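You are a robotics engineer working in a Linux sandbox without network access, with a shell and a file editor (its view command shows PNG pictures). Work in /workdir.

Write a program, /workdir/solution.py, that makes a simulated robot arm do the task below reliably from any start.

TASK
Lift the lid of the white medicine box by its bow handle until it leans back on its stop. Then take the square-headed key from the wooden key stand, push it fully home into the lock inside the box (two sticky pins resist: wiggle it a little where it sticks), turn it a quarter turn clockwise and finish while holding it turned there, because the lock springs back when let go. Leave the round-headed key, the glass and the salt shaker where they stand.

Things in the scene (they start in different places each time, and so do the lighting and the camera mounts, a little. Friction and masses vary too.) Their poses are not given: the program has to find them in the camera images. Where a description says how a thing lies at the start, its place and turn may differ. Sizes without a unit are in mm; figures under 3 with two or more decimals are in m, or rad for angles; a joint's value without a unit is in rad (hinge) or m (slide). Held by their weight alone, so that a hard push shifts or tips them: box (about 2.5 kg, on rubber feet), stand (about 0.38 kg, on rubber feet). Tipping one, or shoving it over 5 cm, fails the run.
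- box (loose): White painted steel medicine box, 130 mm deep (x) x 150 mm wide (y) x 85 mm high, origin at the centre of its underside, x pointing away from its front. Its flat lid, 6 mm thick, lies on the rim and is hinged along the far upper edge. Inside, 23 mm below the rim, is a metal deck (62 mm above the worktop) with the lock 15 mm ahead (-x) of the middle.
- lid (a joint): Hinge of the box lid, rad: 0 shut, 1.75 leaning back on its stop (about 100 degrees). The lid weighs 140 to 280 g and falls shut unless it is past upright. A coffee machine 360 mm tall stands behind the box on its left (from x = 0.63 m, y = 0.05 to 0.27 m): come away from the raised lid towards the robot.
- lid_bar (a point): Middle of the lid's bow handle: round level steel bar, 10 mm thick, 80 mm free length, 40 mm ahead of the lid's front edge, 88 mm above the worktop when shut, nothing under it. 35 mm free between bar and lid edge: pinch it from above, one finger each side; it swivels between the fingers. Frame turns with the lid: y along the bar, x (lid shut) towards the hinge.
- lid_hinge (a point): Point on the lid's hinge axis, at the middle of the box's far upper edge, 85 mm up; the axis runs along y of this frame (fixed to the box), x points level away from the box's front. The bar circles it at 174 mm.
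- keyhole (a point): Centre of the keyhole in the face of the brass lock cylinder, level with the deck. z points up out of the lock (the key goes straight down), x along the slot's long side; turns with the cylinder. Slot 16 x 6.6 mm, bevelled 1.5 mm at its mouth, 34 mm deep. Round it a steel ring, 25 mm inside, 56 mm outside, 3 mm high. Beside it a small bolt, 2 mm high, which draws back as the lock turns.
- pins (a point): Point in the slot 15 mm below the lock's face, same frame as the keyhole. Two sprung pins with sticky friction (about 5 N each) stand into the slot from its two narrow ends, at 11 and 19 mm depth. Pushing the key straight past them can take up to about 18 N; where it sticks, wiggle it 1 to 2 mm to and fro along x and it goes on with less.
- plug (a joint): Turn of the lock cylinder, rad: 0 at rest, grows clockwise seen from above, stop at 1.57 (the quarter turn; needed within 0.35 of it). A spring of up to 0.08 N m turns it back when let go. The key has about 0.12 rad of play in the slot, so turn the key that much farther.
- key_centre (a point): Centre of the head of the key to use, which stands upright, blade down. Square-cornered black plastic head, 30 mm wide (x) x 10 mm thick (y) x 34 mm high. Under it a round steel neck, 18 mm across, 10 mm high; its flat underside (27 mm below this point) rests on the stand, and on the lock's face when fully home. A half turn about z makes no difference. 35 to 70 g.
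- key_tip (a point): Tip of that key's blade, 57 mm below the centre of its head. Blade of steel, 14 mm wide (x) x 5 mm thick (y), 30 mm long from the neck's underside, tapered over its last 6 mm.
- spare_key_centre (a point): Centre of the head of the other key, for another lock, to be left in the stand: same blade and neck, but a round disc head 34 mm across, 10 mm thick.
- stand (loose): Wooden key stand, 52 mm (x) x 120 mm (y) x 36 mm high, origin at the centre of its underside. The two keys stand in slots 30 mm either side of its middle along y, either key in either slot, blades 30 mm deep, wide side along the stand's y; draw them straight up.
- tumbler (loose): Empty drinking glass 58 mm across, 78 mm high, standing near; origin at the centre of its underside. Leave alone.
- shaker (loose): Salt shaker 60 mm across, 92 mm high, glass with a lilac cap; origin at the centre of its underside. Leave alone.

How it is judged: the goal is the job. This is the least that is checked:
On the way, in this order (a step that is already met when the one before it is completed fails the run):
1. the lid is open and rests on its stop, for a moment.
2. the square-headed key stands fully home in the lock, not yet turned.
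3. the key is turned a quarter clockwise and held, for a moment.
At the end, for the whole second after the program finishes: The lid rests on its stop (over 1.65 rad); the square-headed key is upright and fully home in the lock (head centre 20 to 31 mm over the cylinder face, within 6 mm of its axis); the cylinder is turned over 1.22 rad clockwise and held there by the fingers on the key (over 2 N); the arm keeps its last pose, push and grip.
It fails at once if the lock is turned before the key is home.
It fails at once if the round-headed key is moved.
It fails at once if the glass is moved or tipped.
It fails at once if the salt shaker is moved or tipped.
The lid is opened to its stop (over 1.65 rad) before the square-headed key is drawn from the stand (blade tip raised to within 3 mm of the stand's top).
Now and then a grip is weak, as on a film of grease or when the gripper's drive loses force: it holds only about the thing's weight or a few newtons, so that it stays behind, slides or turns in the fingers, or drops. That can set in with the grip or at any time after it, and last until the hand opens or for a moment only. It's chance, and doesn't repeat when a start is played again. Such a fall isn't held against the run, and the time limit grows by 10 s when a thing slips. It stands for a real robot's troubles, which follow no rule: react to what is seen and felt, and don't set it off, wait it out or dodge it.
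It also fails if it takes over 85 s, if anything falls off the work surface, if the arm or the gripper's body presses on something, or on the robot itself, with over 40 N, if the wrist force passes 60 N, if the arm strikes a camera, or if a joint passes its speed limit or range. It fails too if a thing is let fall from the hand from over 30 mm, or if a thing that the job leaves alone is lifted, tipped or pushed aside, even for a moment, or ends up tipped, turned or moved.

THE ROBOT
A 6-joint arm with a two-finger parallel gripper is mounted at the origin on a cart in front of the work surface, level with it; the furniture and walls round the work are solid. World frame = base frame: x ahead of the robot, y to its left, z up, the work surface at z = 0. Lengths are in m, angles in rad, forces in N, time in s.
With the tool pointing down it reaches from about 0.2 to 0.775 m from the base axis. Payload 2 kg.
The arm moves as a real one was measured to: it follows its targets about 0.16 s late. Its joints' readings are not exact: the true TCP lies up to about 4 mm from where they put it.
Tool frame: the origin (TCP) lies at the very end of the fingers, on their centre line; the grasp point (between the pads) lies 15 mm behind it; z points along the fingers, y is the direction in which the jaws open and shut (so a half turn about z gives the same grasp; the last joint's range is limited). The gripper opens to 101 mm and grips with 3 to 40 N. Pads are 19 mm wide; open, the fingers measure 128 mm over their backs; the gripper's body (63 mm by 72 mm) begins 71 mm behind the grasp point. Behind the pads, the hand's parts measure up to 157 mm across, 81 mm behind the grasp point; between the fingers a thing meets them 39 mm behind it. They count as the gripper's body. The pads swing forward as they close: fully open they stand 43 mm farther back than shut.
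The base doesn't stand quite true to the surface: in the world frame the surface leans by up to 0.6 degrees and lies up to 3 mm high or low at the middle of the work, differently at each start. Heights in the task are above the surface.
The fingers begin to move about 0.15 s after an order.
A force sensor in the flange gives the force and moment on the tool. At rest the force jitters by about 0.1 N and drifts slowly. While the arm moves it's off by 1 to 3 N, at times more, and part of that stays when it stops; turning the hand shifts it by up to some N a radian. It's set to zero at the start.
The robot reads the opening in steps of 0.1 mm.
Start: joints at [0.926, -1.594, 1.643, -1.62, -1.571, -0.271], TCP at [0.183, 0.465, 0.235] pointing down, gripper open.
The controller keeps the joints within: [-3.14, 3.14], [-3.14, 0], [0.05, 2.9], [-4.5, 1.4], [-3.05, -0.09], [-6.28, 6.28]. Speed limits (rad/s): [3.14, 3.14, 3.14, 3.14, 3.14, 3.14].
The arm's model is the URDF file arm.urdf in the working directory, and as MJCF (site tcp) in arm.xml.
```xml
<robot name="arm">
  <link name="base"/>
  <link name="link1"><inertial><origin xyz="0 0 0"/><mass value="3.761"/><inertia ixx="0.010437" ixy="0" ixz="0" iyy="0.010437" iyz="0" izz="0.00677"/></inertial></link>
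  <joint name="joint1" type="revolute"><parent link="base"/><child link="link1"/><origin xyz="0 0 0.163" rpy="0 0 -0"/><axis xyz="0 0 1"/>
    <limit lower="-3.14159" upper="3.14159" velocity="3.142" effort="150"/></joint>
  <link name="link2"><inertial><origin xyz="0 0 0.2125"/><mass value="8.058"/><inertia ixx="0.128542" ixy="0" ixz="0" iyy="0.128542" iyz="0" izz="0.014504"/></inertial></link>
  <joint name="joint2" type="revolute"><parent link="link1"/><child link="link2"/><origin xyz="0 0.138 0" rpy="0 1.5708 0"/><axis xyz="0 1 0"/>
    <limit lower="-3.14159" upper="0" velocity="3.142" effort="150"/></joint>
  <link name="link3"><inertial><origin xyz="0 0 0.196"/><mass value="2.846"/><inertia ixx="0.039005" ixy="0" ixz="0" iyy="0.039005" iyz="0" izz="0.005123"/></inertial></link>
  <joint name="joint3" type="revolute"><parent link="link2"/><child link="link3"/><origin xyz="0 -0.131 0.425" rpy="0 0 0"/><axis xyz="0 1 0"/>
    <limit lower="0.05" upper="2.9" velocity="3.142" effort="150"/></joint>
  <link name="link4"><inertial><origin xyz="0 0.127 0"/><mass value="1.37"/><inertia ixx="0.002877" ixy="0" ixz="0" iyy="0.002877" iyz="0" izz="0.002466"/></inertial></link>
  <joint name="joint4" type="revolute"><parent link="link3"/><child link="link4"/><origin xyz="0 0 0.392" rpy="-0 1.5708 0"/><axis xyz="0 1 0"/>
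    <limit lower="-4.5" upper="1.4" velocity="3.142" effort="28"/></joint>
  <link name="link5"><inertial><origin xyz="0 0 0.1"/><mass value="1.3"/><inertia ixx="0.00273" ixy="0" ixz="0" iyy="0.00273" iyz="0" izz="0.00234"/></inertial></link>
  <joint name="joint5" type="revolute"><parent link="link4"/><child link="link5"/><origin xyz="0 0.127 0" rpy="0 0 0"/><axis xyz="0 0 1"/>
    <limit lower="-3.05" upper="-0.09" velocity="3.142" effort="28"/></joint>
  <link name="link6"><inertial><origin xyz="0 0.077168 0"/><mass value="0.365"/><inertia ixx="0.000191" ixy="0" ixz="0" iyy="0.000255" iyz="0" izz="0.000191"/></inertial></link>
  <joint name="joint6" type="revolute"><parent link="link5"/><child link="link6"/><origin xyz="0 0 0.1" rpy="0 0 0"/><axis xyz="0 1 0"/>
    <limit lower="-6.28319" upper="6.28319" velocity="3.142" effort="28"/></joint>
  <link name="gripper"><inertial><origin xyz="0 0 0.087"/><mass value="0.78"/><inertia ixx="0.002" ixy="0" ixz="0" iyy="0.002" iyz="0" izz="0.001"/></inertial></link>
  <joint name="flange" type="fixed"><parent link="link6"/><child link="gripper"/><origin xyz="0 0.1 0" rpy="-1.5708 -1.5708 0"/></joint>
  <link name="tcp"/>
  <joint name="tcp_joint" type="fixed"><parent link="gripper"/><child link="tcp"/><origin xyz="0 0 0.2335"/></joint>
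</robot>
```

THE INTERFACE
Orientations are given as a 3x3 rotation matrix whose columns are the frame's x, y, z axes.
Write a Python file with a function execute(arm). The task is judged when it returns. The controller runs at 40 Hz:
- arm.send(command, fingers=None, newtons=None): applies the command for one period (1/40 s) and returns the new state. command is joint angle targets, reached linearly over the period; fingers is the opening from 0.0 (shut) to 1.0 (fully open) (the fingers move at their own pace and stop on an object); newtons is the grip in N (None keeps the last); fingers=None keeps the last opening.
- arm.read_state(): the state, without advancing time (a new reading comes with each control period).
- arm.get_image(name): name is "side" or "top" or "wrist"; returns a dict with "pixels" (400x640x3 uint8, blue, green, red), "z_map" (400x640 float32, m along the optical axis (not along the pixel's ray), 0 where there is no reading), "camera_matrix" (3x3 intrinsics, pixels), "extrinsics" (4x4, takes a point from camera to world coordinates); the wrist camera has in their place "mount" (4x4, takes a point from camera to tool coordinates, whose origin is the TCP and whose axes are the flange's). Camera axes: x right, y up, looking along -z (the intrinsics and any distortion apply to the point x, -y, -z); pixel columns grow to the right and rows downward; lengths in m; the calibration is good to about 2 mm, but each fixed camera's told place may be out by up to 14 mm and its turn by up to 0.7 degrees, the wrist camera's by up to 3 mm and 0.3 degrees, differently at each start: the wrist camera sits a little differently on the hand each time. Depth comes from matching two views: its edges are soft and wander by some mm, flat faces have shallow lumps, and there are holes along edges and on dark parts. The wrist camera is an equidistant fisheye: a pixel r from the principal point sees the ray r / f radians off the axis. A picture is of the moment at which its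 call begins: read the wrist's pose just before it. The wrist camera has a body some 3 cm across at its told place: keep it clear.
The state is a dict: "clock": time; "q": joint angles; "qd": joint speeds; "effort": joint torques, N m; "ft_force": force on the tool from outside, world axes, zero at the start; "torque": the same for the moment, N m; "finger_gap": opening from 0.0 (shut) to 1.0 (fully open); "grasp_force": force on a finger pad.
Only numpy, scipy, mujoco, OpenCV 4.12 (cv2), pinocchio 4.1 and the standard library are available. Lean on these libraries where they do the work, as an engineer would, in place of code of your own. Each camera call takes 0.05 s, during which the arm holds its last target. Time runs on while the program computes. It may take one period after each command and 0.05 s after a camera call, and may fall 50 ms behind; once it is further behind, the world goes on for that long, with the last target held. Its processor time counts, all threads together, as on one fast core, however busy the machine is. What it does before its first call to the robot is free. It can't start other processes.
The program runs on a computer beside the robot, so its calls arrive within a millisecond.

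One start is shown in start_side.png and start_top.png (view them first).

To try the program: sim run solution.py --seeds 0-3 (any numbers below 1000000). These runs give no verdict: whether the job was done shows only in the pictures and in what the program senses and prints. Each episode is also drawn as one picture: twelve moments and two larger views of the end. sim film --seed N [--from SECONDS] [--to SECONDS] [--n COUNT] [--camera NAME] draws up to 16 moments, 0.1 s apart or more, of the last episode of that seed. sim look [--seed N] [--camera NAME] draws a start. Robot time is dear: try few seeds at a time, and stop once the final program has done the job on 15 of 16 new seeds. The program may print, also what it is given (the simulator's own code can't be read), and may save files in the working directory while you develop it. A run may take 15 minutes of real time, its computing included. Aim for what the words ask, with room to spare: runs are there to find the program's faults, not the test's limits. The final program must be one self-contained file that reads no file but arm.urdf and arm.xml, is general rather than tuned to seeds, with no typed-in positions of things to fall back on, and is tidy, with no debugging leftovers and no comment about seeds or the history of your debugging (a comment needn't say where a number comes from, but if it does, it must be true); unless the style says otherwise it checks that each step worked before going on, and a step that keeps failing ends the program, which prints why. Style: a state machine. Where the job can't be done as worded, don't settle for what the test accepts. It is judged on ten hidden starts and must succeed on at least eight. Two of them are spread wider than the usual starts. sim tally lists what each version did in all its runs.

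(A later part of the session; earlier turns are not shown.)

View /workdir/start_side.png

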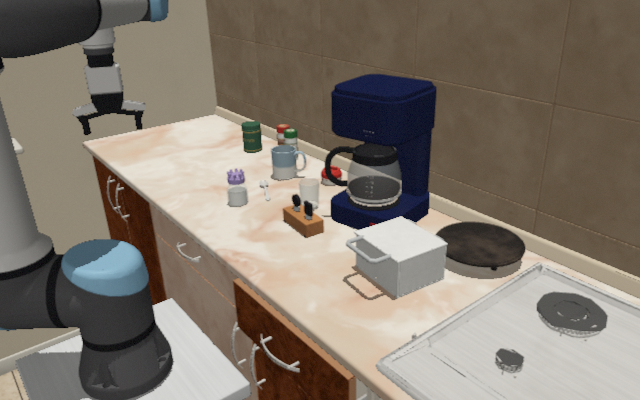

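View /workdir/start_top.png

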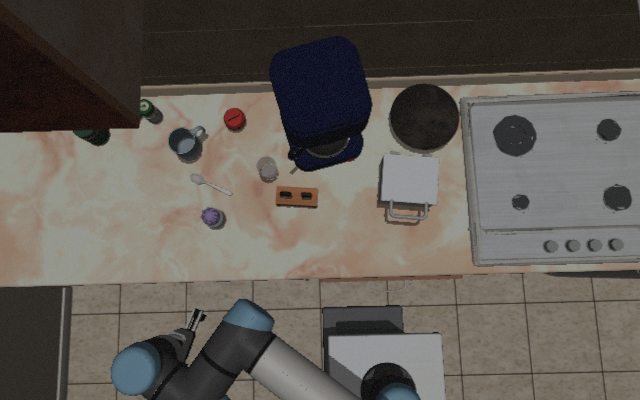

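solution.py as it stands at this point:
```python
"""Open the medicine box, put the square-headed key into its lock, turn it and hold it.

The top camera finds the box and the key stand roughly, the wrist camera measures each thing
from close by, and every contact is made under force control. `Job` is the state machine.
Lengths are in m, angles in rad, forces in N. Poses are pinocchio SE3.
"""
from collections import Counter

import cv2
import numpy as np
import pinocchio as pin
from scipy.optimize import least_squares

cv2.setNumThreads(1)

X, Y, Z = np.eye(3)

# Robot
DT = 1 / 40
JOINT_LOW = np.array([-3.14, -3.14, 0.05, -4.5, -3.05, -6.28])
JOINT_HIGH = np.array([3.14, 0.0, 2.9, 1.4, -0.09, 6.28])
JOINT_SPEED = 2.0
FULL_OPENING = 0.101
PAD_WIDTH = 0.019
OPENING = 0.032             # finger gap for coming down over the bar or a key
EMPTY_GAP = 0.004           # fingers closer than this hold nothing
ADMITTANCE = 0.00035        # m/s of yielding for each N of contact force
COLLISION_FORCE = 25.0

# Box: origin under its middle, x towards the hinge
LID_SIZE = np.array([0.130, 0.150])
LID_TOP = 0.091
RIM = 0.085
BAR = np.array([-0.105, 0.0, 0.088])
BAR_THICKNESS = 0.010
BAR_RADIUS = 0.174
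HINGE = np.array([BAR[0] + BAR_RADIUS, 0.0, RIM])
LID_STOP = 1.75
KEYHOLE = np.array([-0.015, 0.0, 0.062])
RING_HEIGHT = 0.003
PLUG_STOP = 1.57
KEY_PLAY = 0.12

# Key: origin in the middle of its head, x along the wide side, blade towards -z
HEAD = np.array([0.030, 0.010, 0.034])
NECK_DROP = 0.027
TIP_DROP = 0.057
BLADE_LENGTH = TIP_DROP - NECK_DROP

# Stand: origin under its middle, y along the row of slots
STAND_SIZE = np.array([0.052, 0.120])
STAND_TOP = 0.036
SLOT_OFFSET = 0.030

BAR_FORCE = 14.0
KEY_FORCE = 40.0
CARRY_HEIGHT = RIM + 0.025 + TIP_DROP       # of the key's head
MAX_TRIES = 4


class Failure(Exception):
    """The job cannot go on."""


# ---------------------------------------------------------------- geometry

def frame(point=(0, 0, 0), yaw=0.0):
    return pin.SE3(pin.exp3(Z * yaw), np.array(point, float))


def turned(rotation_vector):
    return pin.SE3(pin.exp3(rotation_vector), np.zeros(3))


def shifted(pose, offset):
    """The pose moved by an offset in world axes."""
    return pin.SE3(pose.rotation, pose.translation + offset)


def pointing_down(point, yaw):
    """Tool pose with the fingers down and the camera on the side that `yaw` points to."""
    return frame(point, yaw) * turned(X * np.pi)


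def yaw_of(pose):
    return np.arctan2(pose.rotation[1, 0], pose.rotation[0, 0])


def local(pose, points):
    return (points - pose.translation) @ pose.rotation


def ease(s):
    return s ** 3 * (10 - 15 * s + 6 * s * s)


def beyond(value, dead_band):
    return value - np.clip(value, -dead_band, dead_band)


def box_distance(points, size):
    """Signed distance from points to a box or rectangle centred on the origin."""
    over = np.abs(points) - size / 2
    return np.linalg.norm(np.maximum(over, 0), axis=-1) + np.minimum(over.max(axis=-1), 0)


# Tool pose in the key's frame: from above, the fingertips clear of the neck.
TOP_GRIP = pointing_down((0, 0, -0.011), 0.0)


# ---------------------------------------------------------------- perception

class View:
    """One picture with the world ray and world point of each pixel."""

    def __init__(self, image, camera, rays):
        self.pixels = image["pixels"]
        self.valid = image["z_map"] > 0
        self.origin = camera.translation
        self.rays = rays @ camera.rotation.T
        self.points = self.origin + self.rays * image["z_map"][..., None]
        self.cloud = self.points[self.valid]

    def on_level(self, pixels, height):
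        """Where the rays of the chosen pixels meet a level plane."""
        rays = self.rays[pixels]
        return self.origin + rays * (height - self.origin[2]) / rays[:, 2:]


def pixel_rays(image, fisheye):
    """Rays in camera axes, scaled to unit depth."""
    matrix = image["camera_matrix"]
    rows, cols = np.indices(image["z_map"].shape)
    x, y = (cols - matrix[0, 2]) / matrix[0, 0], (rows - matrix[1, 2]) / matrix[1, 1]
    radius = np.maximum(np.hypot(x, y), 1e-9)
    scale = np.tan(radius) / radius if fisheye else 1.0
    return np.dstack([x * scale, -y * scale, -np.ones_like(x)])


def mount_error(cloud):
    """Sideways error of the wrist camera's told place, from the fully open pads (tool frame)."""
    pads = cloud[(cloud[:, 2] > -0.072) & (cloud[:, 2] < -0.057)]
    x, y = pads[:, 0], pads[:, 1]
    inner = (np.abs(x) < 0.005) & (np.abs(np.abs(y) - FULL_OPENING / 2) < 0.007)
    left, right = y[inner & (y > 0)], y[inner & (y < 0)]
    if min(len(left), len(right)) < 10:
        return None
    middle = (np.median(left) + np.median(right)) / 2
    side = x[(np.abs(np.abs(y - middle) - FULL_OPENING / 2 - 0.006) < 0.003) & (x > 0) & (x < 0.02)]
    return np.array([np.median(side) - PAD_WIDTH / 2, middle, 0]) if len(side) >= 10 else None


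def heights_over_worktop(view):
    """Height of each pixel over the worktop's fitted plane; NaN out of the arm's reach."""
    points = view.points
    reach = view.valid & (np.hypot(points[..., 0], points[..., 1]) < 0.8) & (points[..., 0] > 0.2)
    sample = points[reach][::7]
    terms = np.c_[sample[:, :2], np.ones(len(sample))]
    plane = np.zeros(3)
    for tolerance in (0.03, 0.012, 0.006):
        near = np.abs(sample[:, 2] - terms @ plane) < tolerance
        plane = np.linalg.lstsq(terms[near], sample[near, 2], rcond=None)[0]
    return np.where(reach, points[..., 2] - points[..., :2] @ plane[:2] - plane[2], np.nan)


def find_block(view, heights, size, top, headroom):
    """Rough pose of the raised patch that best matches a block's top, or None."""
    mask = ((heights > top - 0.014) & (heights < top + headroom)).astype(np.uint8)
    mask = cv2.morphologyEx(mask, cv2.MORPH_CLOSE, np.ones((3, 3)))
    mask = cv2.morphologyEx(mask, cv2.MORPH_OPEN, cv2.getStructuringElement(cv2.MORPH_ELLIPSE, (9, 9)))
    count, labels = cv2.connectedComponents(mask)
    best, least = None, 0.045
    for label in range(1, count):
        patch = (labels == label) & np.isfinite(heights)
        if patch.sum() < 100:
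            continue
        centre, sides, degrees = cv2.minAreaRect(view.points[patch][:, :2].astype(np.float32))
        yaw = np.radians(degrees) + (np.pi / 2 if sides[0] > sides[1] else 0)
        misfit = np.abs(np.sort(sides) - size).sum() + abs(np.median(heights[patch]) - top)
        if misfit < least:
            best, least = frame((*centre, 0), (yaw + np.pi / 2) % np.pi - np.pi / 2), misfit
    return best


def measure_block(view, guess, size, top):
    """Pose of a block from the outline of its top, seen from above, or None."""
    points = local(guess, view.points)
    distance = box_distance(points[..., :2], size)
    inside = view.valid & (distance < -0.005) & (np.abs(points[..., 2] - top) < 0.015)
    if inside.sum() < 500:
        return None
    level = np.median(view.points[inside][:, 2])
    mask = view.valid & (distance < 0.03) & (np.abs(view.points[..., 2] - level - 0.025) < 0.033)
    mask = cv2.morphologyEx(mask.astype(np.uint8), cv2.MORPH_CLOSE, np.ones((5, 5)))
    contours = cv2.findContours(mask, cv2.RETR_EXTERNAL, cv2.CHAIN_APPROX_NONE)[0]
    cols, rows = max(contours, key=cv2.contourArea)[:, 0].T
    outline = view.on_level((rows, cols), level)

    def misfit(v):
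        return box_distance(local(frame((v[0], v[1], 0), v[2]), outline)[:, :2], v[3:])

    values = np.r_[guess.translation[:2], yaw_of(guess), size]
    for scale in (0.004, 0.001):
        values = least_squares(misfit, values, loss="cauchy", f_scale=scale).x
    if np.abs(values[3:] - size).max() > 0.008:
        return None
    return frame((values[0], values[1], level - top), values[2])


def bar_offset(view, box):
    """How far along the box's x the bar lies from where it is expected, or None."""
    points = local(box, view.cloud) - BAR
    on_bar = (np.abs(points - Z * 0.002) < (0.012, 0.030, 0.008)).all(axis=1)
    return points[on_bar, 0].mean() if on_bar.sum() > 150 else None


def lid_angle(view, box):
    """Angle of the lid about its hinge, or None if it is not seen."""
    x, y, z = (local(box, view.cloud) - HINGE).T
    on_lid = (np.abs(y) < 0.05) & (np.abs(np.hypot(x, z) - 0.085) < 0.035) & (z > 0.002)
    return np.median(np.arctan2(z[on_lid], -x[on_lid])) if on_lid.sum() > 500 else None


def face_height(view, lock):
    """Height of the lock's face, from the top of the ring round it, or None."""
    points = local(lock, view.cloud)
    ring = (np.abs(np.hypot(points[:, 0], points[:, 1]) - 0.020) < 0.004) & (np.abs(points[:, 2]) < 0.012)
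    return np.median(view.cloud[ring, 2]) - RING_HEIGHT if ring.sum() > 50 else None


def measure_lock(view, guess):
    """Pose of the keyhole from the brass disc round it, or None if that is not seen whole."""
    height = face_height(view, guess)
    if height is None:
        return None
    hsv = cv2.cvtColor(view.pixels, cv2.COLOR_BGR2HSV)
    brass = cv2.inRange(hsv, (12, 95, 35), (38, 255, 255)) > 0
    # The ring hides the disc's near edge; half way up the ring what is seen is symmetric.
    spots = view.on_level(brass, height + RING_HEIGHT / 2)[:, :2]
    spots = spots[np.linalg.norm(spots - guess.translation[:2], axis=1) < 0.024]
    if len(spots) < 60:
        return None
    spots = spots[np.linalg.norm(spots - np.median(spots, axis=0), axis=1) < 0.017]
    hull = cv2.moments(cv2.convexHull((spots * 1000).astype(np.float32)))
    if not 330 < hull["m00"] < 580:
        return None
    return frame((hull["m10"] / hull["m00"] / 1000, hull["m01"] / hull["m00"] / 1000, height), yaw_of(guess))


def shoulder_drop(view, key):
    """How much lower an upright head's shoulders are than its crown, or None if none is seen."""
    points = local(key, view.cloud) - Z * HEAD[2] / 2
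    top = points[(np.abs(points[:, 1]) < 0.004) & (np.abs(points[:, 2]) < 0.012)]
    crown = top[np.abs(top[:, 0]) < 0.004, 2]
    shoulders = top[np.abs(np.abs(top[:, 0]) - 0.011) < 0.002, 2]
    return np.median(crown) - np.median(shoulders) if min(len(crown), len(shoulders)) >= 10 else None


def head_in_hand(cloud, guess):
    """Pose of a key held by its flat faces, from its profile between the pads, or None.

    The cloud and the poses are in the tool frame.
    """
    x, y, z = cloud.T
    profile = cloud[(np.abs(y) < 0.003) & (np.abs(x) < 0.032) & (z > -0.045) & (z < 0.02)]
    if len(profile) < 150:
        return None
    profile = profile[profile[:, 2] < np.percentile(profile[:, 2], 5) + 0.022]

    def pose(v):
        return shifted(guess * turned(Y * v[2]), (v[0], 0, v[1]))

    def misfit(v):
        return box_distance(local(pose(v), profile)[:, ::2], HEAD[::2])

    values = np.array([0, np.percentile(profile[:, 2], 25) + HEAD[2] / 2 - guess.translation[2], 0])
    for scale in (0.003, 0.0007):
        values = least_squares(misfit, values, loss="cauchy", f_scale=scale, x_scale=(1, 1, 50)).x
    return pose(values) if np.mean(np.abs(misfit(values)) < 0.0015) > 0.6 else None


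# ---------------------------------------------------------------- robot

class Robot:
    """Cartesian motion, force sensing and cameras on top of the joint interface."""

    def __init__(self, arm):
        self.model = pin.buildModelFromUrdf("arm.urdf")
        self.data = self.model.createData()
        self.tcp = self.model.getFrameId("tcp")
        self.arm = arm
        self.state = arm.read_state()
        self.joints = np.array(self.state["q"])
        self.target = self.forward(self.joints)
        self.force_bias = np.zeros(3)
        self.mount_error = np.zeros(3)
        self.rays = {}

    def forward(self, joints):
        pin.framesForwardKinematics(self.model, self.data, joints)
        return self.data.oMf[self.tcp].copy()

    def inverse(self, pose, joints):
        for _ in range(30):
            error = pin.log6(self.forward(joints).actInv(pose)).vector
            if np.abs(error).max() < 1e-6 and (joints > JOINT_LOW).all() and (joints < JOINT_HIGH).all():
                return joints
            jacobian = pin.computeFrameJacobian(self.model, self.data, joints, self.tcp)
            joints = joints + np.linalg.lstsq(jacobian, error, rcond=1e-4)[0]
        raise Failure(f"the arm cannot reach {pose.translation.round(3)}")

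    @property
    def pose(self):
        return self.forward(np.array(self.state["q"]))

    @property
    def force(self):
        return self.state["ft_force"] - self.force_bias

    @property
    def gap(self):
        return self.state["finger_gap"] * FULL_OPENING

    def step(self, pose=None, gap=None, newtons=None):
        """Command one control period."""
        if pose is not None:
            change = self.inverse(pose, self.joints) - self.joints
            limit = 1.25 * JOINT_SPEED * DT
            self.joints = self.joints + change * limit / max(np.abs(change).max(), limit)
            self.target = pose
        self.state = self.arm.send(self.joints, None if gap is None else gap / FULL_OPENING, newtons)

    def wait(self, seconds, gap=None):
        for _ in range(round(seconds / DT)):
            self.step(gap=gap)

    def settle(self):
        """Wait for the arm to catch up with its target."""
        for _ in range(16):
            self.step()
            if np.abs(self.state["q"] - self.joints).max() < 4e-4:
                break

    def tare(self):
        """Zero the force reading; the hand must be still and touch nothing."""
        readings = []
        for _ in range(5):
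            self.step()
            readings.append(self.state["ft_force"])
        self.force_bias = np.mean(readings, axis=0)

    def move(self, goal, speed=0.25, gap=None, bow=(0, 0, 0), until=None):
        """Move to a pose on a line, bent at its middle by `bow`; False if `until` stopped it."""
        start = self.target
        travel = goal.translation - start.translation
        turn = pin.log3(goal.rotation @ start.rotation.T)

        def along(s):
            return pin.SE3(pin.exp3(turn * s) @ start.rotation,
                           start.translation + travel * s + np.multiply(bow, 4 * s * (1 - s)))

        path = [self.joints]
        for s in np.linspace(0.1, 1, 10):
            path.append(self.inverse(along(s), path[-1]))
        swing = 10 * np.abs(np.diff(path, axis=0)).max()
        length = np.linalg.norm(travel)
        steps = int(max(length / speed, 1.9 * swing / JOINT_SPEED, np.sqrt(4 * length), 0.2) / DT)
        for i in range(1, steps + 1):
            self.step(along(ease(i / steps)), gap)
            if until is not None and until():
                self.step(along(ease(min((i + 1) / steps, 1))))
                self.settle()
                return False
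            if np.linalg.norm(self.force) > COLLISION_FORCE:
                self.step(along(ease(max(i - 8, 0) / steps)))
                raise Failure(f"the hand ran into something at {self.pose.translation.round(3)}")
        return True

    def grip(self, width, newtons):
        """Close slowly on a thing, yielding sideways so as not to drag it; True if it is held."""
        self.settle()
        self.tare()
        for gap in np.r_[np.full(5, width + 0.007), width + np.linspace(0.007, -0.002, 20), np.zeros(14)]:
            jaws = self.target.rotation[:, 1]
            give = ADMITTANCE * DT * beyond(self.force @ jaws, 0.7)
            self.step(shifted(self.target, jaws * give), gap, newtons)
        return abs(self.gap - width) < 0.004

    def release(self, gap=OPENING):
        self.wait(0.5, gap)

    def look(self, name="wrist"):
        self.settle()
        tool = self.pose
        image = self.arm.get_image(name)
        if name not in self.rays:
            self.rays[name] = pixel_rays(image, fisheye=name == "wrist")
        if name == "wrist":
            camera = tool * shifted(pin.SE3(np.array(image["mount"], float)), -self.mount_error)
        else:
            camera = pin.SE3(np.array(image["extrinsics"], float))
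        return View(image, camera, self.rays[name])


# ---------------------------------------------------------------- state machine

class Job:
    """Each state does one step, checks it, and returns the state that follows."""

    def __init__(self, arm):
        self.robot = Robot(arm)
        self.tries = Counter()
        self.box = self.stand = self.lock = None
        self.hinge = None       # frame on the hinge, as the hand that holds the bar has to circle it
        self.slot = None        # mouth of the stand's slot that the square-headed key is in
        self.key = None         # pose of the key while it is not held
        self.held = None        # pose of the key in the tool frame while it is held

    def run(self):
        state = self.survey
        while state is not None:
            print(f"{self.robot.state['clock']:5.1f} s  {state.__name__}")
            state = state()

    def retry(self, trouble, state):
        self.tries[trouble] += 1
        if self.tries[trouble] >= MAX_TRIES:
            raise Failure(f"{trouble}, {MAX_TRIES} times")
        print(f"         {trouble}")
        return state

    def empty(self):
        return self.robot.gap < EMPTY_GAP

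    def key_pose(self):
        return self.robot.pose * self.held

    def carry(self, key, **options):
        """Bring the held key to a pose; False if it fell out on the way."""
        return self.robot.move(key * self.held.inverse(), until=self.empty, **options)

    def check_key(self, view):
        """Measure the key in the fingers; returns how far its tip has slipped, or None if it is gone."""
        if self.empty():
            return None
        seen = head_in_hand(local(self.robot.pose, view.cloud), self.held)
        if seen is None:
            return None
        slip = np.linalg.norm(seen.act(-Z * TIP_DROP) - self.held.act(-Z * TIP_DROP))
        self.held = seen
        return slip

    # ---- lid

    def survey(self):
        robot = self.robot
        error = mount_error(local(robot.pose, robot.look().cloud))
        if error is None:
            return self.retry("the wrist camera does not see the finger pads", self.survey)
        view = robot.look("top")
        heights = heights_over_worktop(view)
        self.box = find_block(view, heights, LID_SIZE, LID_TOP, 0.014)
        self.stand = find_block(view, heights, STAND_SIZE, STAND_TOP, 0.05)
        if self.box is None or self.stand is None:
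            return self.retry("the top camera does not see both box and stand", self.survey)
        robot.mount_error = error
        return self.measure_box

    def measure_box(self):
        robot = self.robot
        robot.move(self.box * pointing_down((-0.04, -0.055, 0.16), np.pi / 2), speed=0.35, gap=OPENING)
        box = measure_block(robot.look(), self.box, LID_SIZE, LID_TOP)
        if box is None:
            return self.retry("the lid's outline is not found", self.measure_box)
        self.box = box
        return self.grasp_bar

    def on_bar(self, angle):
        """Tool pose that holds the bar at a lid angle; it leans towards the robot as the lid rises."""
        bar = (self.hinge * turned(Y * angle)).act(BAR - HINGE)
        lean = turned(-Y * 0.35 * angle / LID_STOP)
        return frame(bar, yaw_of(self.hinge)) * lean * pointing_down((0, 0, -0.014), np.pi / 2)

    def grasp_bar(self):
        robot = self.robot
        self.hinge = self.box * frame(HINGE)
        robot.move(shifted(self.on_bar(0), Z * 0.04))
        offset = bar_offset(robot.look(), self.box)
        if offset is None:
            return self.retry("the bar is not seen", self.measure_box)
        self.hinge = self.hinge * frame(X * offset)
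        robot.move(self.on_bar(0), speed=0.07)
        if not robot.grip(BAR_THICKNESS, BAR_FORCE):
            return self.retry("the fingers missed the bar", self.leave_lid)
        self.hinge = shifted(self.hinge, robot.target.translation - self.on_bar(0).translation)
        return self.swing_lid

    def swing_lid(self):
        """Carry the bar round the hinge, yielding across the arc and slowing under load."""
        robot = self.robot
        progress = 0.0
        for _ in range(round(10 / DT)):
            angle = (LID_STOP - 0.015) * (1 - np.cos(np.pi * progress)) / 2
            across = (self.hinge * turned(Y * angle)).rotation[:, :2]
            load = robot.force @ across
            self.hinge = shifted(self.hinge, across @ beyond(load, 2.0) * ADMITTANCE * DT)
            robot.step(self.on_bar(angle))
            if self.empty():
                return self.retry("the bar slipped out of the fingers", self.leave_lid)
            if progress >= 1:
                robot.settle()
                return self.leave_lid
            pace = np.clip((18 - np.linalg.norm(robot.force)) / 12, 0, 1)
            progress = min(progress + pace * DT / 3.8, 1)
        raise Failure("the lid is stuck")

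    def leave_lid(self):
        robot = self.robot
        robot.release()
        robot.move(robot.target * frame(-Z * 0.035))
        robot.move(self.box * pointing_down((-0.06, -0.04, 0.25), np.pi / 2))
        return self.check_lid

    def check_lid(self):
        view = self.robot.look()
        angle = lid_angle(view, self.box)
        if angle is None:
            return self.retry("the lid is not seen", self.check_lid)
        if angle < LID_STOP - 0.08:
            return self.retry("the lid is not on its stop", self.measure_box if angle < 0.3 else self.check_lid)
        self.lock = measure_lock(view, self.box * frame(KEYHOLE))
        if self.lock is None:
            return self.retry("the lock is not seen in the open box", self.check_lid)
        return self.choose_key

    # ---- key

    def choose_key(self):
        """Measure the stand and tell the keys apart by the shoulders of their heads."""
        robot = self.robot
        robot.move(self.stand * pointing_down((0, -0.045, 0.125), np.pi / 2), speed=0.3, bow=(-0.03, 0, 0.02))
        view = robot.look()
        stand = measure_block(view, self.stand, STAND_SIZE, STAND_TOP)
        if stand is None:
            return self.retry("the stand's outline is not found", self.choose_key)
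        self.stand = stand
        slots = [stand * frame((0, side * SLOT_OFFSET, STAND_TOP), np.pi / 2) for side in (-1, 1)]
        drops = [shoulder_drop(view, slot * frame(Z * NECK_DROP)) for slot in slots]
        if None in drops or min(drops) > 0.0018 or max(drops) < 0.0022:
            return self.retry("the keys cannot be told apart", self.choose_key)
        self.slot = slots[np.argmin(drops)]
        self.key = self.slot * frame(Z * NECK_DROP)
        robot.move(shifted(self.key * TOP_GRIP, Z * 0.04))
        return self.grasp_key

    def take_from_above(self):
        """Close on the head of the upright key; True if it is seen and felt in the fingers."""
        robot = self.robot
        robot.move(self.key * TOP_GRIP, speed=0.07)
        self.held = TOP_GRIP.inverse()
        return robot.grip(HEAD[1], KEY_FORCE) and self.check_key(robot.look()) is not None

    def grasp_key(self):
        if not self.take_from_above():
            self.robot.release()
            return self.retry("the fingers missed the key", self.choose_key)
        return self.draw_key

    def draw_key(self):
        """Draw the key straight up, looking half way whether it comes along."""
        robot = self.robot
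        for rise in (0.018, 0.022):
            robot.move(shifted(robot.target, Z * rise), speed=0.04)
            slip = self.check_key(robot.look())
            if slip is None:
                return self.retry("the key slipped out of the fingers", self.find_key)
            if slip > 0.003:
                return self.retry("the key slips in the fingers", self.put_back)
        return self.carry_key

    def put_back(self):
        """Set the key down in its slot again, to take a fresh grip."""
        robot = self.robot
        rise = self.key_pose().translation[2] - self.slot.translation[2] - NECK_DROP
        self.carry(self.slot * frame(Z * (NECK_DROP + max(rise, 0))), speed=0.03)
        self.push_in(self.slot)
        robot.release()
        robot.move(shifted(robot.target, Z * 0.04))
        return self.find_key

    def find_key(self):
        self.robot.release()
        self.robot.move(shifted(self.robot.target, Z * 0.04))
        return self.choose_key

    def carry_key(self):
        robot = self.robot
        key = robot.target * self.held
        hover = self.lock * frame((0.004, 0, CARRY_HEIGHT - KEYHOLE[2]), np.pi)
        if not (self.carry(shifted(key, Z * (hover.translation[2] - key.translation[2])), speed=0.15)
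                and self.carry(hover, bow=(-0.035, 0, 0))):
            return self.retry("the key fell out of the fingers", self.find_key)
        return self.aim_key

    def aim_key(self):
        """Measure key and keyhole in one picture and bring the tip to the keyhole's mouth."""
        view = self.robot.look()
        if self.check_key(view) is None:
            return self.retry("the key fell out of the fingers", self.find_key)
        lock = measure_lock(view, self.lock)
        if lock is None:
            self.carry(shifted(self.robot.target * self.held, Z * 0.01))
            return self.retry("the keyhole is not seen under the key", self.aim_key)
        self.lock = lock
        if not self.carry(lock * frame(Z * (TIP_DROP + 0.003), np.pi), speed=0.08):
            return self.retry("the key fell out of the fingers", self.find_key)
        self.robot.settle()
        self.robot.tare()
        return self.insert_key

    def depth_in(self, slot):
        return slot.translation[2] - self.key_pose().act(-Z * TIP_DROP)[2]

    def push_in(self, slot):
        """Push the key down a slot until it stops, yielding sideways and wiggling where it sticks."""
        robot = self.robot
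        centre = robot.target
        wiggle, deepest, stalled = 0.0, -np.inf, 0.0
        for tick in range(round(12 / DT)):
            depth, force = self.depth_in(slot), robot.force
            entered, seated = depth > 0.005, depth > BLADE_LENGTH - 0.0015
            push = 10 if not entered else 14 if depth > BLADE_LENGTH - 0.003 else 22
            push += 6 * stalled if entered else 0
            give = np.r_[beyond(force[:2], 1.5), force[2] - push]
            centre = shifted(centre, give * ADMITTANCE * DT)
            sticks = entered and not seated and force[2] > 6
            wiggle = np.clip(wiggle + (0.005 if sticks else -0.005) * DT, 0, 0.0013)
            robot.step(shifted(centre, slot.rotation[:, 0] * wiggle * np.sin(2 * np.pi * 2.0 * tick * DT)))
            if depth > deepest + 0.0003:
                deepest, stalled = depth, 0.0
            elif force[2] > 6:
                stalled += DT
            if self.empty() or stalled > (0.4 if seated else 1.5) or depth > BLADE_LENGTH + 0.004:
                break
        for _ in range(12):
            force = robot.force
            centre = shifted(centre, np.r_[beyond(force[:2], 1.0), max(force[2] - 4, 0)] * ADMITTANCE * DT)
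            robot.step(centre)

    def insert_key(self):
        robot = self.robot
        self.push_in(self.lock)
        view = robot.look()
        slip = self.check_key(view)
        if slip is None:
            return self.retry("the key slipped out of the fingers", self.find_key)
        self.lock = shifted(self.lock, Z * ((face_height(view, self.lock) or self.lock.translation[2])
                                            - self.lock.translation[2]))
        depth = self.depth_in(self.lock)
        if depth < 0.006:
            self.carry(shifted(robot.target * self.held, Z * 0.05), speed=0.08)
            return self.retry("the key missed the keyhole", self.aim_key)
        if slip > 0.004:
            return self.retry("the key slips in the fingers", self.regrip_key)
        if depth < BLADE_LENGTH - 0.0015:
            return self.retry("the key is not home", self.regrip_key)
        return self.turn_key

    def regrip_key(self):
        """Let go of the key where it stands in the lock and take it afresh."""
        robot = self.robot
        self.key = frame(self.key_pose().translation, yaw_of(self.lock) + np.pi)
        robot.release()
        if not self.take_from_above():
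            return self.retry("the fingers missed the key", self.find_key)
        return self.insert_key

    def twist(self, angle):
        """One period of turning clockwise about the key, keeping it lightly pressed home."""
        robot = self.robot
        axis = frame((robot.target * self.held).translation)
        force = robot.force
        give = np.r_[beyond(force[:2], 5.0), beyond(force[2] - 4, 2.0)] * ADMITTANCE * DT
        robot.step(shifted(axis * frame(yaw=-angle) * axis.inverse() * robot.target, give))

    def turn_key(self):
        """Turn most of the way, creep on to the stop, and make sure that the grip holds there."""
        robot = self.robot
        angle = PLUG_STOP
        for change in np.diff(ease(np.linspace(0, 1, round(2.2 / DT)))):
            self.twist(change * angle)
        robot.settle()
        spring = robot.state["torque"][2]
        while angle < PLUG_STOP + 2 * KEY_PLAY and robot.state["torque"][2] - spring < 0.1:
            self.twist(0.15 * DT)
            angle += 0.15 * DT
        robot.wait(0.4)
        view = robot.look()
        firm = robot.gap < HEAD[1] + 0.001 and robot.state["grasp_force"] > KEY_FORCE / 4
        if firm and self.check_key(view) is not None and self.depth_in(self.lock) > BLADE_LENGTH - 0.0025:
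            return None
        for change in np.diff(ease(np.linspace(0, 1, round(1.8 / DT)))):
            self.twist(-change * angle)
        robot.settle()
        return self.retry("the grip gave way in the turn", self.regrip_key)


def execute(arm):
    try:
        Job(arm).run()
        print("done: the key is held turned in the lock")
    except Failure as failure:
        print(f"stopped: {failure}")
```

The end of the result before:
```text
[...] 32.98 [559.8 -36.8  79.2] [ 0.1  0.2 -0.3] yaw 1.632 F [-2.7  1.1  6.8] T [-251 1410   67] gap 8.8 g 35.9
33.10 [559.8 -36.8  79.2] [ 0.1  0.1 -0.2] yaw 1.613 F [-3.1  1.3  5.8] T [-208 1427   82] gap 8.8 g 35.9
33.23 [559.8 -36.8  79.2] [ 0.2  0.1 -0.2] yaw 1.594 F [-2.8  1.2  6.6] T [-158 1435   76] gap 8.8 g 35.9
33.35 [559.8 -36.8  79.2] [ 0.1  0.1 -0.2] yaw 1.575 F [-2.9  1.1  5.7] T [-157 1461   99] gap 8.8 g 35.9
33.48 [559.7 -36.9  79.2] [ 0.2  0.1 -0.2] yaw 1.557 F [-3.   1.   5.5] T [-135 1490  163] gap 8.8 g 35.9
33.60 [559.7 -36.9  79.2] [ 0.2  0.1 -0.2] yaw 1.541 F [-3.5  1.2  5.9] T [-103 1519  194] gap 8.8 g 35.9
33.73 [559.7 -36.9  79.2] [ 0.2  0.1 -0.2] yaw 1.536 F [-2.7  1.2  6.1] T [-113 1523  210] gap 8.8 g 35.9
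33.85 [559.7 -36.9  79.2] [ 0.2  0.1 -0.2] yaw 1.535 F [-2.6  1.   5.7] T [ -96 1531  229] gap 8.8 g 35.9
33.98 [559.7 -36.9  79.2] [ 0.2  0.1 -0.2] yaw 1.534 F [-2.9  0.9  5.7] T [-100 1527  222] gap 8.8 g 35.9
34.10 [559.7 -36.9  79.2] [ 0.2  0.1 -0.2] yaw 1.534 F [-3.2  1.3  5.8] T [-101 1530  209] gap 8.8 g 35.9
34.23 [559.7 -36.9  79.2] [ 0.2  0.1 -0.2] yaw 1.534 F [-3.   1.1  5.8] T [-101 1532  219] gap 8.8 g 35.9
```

```bash
cd /workdir; python3 - <<'E'
s=open('solution.py').read()
s=s.replace("""        self.force_bias = np.zeros(3)
""","""        self.force_bias = self.torque_bias = np.zeros(3)
""")
s=s.replace("""    @property
    def gap(self):""","""    @property
    def torque(self):
        return self.state["torque"] - self.torque_bias

    @property
    def gap(self):""")
s=s.replace("""            readings.append(self.state["ft_force"])
        self.force_bias = np.mean(readings, axis=0)""","""            readings.append((self.state["ft_force"], self.state["torque"]))
        self.force_bias, self.torque_bias = np.mean(readings, axis=0)""")
s=s.replace("""        force = robot.force
        give = np.r_[beyond(force[:2], 5.0), beyond(force[2] - 4, 2.0)] * ADMITTANCE * DT
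""","""        # The force reading drifts as the hand turns; the moment tells the side load better.
        side = np.cross(Z, robot.torque)[:2] / SENSOR_LEVER
        give = np.r_[beyond(side, 0.7), beyond(robot.force[2] - 4, 2.0)] * ADMITTANCE * DT
""")
s=s.replace("COLLISION_FORCE = 25.0\n","COLLISION_FORCE = 25.0\nSENSOR_LEVER = 0.35         # side load on the key's blade to moment reading\n")
s=s.replace('robot.state["torque"][2]','robot.torque[2]')
open('solution.py','w').write(s)
import numpy as np
print(np.cross([0,0,1],np.cross([0,0,-.35],[1,0,0]))/.35)
E
cat solution.py dev/hook.py > dev/run.py; sim run dev/run.py --seeds 10-17 > log.txt; grep -v -e shoulder -e find_block -e measure_block log.txt | cut -c1-150
```

```text
[ 1.  0. -0.]
seed 10: ran (34.88 s)
  peaks (forces smoothed over 0.04 s; joint_speed as a share of its limit): {'wrist_N': 15.13, 'joint_speed': 0.6}
  printed:
      0.0 s  survey
               . mount_error [-2. -1.  0.]
      0.1 s  measure_box
      2.4 s  grasp_bar
               . bar_offset -1.7
      5.5 s  swing_lid
     10.1 s  leave_lid
     11.7 s  check_lid
               . lid_angle 1749.5
               . measure_lock [ 552.2 -106.8   60.6] yaw -0.158
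     12.1 s  choose_key
     14.0 s  grasp_key
               . head_in_hand [  0.2   0.  -10.8] yaw 0.000 tilt -0.005
     16.0 s  draw_key
               . head_in_hand [  0.2   0.  -10.8] yaw 0.000 tilt -0.004
               . head_in_hand [  0.2   0.  -10.8] yaw 0.000 tilt -0.002
     17.7 s  carry_key
     19.9 s  aim_key
               . head_in_hand [  0.    0.  -10.7] yaw 0.000 tilt -0.004
               . measure_lock [ 553.2 -105.5   61.1] yaw -0.158
     21.3 s  insert_key
               . head_in_hand [  0.    0.  -10.8] yaw -0.000 tilt 0.005
               . depth 30.1 key in lock [-0.2 -0.1 26.9]
     28.7 s  turn_key
               . head_in_hand [ -0.1   0.  -10.7] yaw -0.000 tilt 0.008
               . depth 30.3 key in lock [-1.1 -0.5 26.7]
    done: the key is held turned in the lock
    /workdir/data/r_1799224109327.pkl
seed 11: ran (4.53 s)
  peaks (forces smoothed over 0.04 s; joint_speed as a share of its limit): {'wrist_N': 1.15, 'joint_speed': 0.6}
  printed:
      0.0 s  survey
               . mount_error [-2.5  1.8  0. ]
      0.1 s  measure_box
             the lid's outline is not found
      2.4 s  measure_box
             the lid's outline is not found
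      2.6 s  measure_box
             the lid's outline is not found
      2.9 s  measure_box
    stopped: the lid's outline is not found, 4 times
    /workdir/data/r_1799224078034.pkl
seed 12: ran (35.4 s)
  peaks (forces smoothed over 0.04 s; joint_speed as a share of its limit): {'wrist_N': 14.93, 'joint_speed': 0.61}
  printed:
      0.0 s  survey
               . mount_error [1.6 0.6 0. ]
      0.1 s  measure_box
      2.4 s  grasp_bar
               . bar_offset -2.0
      5.5 s  swing_lid
     10.5 s  leave_lid
     12.1 s  check_lid
               . lid_angle 1724.6
               . measure_lock [519.1 -99.5  66.8] yaw -0.146
     12.5 s  choose_key
     14.4 s  grasp_key
               . head_in_hand [  0.6   0.  -10.6] yaw -0.000 tilt 0.010
     16.4 s  draw_key
               . head_in_hand [  0.5   0.  -10.7] yaw 0.000 tilt -0.009
               . head_in_hand [  0.8   0.  -10.6] yaw -0.000 tilt 0.006
     18.1 s  carry_key
     20.8 s  aim_key
               . head_in_hand [  0.7   0.  -10.6] yaw 0.000 tilt -0.001
               . measure_lock [520.6 -97.4  67. ] yaw -0.146
     22.2 s  insert_key
               . head_in_hand [  0.7   0.  -10.6] yaw -0.000 tilt 0.005
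               . depth 30.5 key in lock [-0.9 -0.2 26.5]
     29.7 s  turn_key
               . head_in_hand [  0.8   0.  -10.6] yaw -0.000 tilt 0.010
               . depth 30.3 key in lock [-1.5 -0.3 26.7]
    done: the key is held turned in the lock
    /workdir/data/r_1799224108251.pkl
seed 13: ran (35.9 s)
  peaks (forces smoothed over 0.04 s; joint_speed as a share of its limit): {'wrist_N': 14.26, 'joint_speed': 0.62}
  printed:
      0.0 s  survey
               . mount_error [0.2 2.3 0. ]
      0.1 s  measure_box
      2.3 s  grasp_bar
               . bar_offset -2.5
      5.5 s  swing_lid
     10.1 s  leave_lid
     11.7 s  check_lid
               . lid_angle 1741.1
               . measure_lock [568.9 -46.8  62.6] yaw -0.110
     12.1 s  choose_key
     14.2 s  grasp_key
               . head_in_hand [ -0.1   0.  -10.8] yaw -0.000 tilt 0.004
     16.2 s  draw_key
               . head_in_hand [  0.2   0.  -10.8] yaw 0.000 tilt -0.008
               . head_in_hand [  0.    0.  -10.8] yaw 0.000 tilt -0.001
     17.9 s  carry_key
     20.9 s  aim_key
               . head_in_hand [ -0.1   0.  -10.8] yaw 0.000 tilt -0.004
               . measure_lock [568.7 -44.9  62.8] yaw -0.110
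     22.2 s  insert_key
               . head_in_hand [  0.    0.  -10.9] yaw -0.000 tilt 0.004
               . depth 30.1 key in lock [-0.7 -0.2 26.9]
     29.7 s  turn_key
               . head_in_hand [ -0.2   0.  -10.8] yaw 0.000 tilt -0.005
               . depth 30.2 key in lock [-0.9 -0.8 26.8]
    done: the key is held turned in the lock
    /workdir/data/r_1799224111539.pkl
seed 14: ran (36.0 s)
  peaks (forces smoothed over 0.04 s; joint_speed as a share of its limit): {'wrist_N': 15.23, 'joint_speed': 0.62}
  printed:
      0.0 s  survey
               . mount_error [-1.6  1.7  0. ]
      0.1 s  measure_box
      2.6 s  grasp_bar
               . bar_offset -2.5
      5.8 s  swing_lid
     10.7 s  leave_lid
     12.3 s  check_lid
               . lid_angle 1735.1
               . measure_lock [519.9 -76.9  61.3] yaw 0.127
     12.7 s  choose_key
     14.7 s  grasp_key
               . head_in_hand [  0.4   0.  -11.5] yaw -0.000 tilt 0.003
     16.7 s  draw_key
               . head_in_hand [  0.2   0.  -11.5] yaw -0.000 tilt 0.011
               . head_in_hand [  0.5   0.  -11.5] yaw -0.000 tilt 0.005
     18.4 s  carry_key
     21.1 s  aim_key
               . head_in_hand [  0.5   0.  -11.5] yaw -0.000 tilt 0.007
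               . measure_lock [520.1 -75.6  62. ] yaw 0.127
     22.4 s  insert_key
               . head_in_hand [  0.4   0.  -11.5] yaw 0.000 tilt -0.000
               . depth 29.5 key in lock [-0.3  0.  27.5]
     29.9 s  turn_key
               . head_in_hand [  0.3   0.  -11.6] yaw -0.000 tilt 0.010
               . depth 29.9 key in lock [-1.  -0.5 27.1]
    done: the key is held turned in the lock
    /workdir/data/r_1799224116777.pkl
seed 15: ran (34.6 s)
  peaks (forces smoothed over 0.04 s; joint_speed as a share of its limit): {'wrist_N': 14.95, 'joint_speed': 0.61}
  printed:
      0.0 s  survey
               . mount_error [ 1.  -1.8  0. ]
      0.1 s  measure_box
      2.2 s  grasp_bar
               . bar_offset -2.1
      5.3 s  swing_lid
     10.1 s  leave_lid
     11.7 s  check_lid
               . lid_angle 1735.3
               . measure_lock [522.4 -41.3  59.3] yaw -0.202
     12.1 s  choose_key
     13.9 s  grasp_key
               . head_in_hand [  0.4   0.  -10.7] yaw 0.000 tilt -0.021
     15.9 s  draw_key
               . head_in_hand [  0.3   0.  -10.6] yaw 0.000 tilt -0.004
               . head_in_hand [  0.4   0.  -10.7] yaw 0.000 tilt -0.012
     17.6 s  carry_key
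     20.1 s  aim_key
               . head_in_hand [  0.5   0.  -10.7] yaw 0.000 tilt -0.010
               . measure_lock [524.7 -38.5  59.7] yaw -0.202
     21.5 s  insert_key
               . head_in_hand [  0.5   0.  -10.6] yaw 0.000 tilt -0.004
               . depth 30.2 key in lock [-1.  -0.3 26.8]
     28.8 s  turn_key
               . head_in_hand [  0.4   0.  -10.7] yaw 0.000 tilt -0.006
               . depth 30.1 key in lock [-2.2 -1.  26.9]
    done: the key is held turned in the lock
    /workdir/data/r_1799224145979.pkl
seed 16: ran (34.98 s)
  peaks (forces smoothed over 0.04 s; joint_speed as a share of its limit): {'wrist_N': 15.36, 'joint_speed': 0.61}
  printed:
      0.0 s  survey
               . mount_error [-0.9  0.4  0. ]
      0.1 s  measure_box
      2.4 s  grasp_bar
               . bar_offset -2.6
      5.5 s  swing_lid
     10.3 s  leave_lid
     11.9 s  check_lid
               . lid_angle 1732.2
               . measure_lock [568.4 -72.3  68.1] yaw -0.078
     12.3 s  choose_key
     14.2 s  grasp_key
               . head_in_hand [  0.5   0.  -10.6] yaw -0.000 tilt 0.009
     16.2 s  draw_key
               . head_in_hand [  0.3   0.  -10.7] yaw -0.000 tilt 0.014
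               . head_in_hand [  0.4   0.  -10.6] yaw -0.000 tilt 0.002
     17.9 s  carry_key
     20.0 s  aim_key
               . head_in_hand [  0.4   0.  -10.6] yaw 0.000 tilt -0.001
               . measure_lock [569.3 -69.6  68.1] yaw -0.078
     21.4 s  insert_key
               . head_in_hand [  0.6   0.  -10.6] yaw -0.000 tilt 0.003
               . depth 30.5 key in lock [-0.8 -0.1 26.5]
     28.8 s  turn_key
               . head_in_hand [  0.6   0.  -10.6] yaw 0.000 tilt -0.002
               . depth 30.3 key in lock [-1.8 -1.1 26.7]
    done: the key is held turned in the lock
    /workdir/data/r_1799224147609.pkl
seed 17: ran (4.88 s)
  peaks (forces smoothed over 0.04 s; joint_speed as a share of its limit): {'wrist_N': 0.9, 'joint_speed': 0.61}
  printed:
      0.0 s  survey
               . mount_error [1.8 0.3 0. ]
      0.1 s  measure_box
             the lid's outline is not found
      2.7 s  measure_box
             the lid's outline is not found
      3.0 s  measure_box
             the lid's outline is not found
      3.2 s  measure_box
    stopped: the lid's outline is not found, 4 times
    /workdir/data/r_1799224120684.pkl
seed 10 drawn, picture: /workdir/pics/film_14_10.png
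seed 11 drawn, picture: /workdir/pics/film_14_11.png
seed 12 drawn, picture: /workdir/pics/film_14_12.png
seed 13 drawn, picture: /workdir/pics/film_14_13.png
seed 14 drawn, picture: /workdir/pics/film_14_14.png
seed 15 drawn, picture: /workdir/pics/film_14_15.png
seed 16 drawn, picture: /workdir/pics/film_14_16.png
seed 17 drawn, picture: /workdir/pics/film_14_17.png
8 run
```

```bash
cd /workdir; grep -e '^seed.*ran' -e find_block -e measure_block log.txt | head -60; cat > dev/replay.py <<'E'
import sys,pickle,glob;sys.path.insert(0,'/workdir')
from solution import *
np.set_printoptions(precision=4,suppress=True,linewidth=170)
class Fake:
    def __init__(s,im):s.im=im
    def read_state(s):return s.im['s']
    def send(s,*a):return s.im['s']
    def get_image(s,n):return s.im
def view(im,err=np.zeros(3)):
    r=Robot(Fake(im));r.mount_error=err;v=r.look(im['name']);v.tool=r.pose;return v
def load(f):
    D=pickle.load(open(f,'rb'));v=view(D['ims'][0]);e=mount_error(local(v.tool,v.cloud));return D,e
def hmap(v,lo=-.02,hi=.11):
    h=cv2.applyColorMap(np.clip((v.points[...,2]-lo)/(hi-lo)*255,0,255).astype('uint8'),cv2.COLORMAP_TURBO);h[~v.valid]=0;return h
E
python3 - <<'E'
exec(open('dev/replay.py').read())
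rows=[]
for f in('data/r_1799224078034.pkl','data/r_1799224120684.pkl'):
    D,e=load(f);v=view(D['ims'][2],e);t=view(D['ims'][1]);rows.append(np.hstack([v.pixels,hmap(v),hmap(t)]))
cv2.imwrite('m.png',np.vstack(rows))
E
```

View /workdir/m.png

```text
seed 10: ran (34.88 s)
               . find_block [ 568.6 -102.2    0. ] yaw -0.141
               . find_block [492.2 207.7   0. ] yaw 0.304
               . measure_block [ 565.  -107.6   -1.4] yaw -0.158
               . measure_block [491.5 201.1   0.6] yaw 0.257
seed 11: ran (4.53 s)
               . find_block [520.1 -80.3   0. ] yaw -0.174
               . find_block [452.2 300.7   0. ] yaw -0.267
               . measure_block None
               . measure_block None
               . measure_block None
               . measure_block None
seed 12: ran (35.4 s)
               . find_block [534.6 -89.9   0. ] yaw -0.143
               . find_block [480.9 171.3   0. ] yaw -0.322
               . measure_block [ 531.9 -100.3    4.5] yaw -0.146
               . measure_block [478.8 160.9   3.2] yaw -0.328
seed 13: ran (35.9 s)
               . find_block [595.3 -40.1   0. ] yaw -0.130
               . find_block [485.4 318.4   0. ] yaw -0.380
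               . measure_block [581.8 -47.3   0.6] yaw -0.110
               . measure_block [473.3 306.7   2.2] yaw -0.413
seed 14: ran (36.0 s)
               . find_block [536.4 -60.4   0. ] yaw 0.191
               . find_block [475.4 290.2   0. ] yaw 0.237
               . measure_block [ 5.325e+02 -7.420e+01 -1.000e-01] yaw 0.127
               . measure_block [476.9 271.5  -1.4] yaw 0.154
seed 15: ran (34.6 s)
               . find_block [539.9 -32.6   0. ] yaw -0.191
               . find_block [483.5 228.5   0. ] yaw -0.065
               . measure_block [535.2 -42.2  -2.7] yaw -0.202
               . measure_block [480.3 219.4  -0.5] yaw -0.144
seed 16: ran (34.98 s)
               . find_block [576.6 -82.    0. ] yaw -0.071
               . find_block [527.6 195.9   0. ] yaw 0.345
               . measure_block [581.1 -72.2   5.8] yaw -0.078
               . measure_block [537.4 205.8   5. ] yaw 0.269
seed 17: ran (4.88 s)
               . find_block [ 503.7 -141.4    0. ] yaw -0.042
               . find_block [406.8 199.3   0. ] yaw 0.046
               . measure_block None
               . measure_block None
               . measure_block None
               . measure_block None
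```

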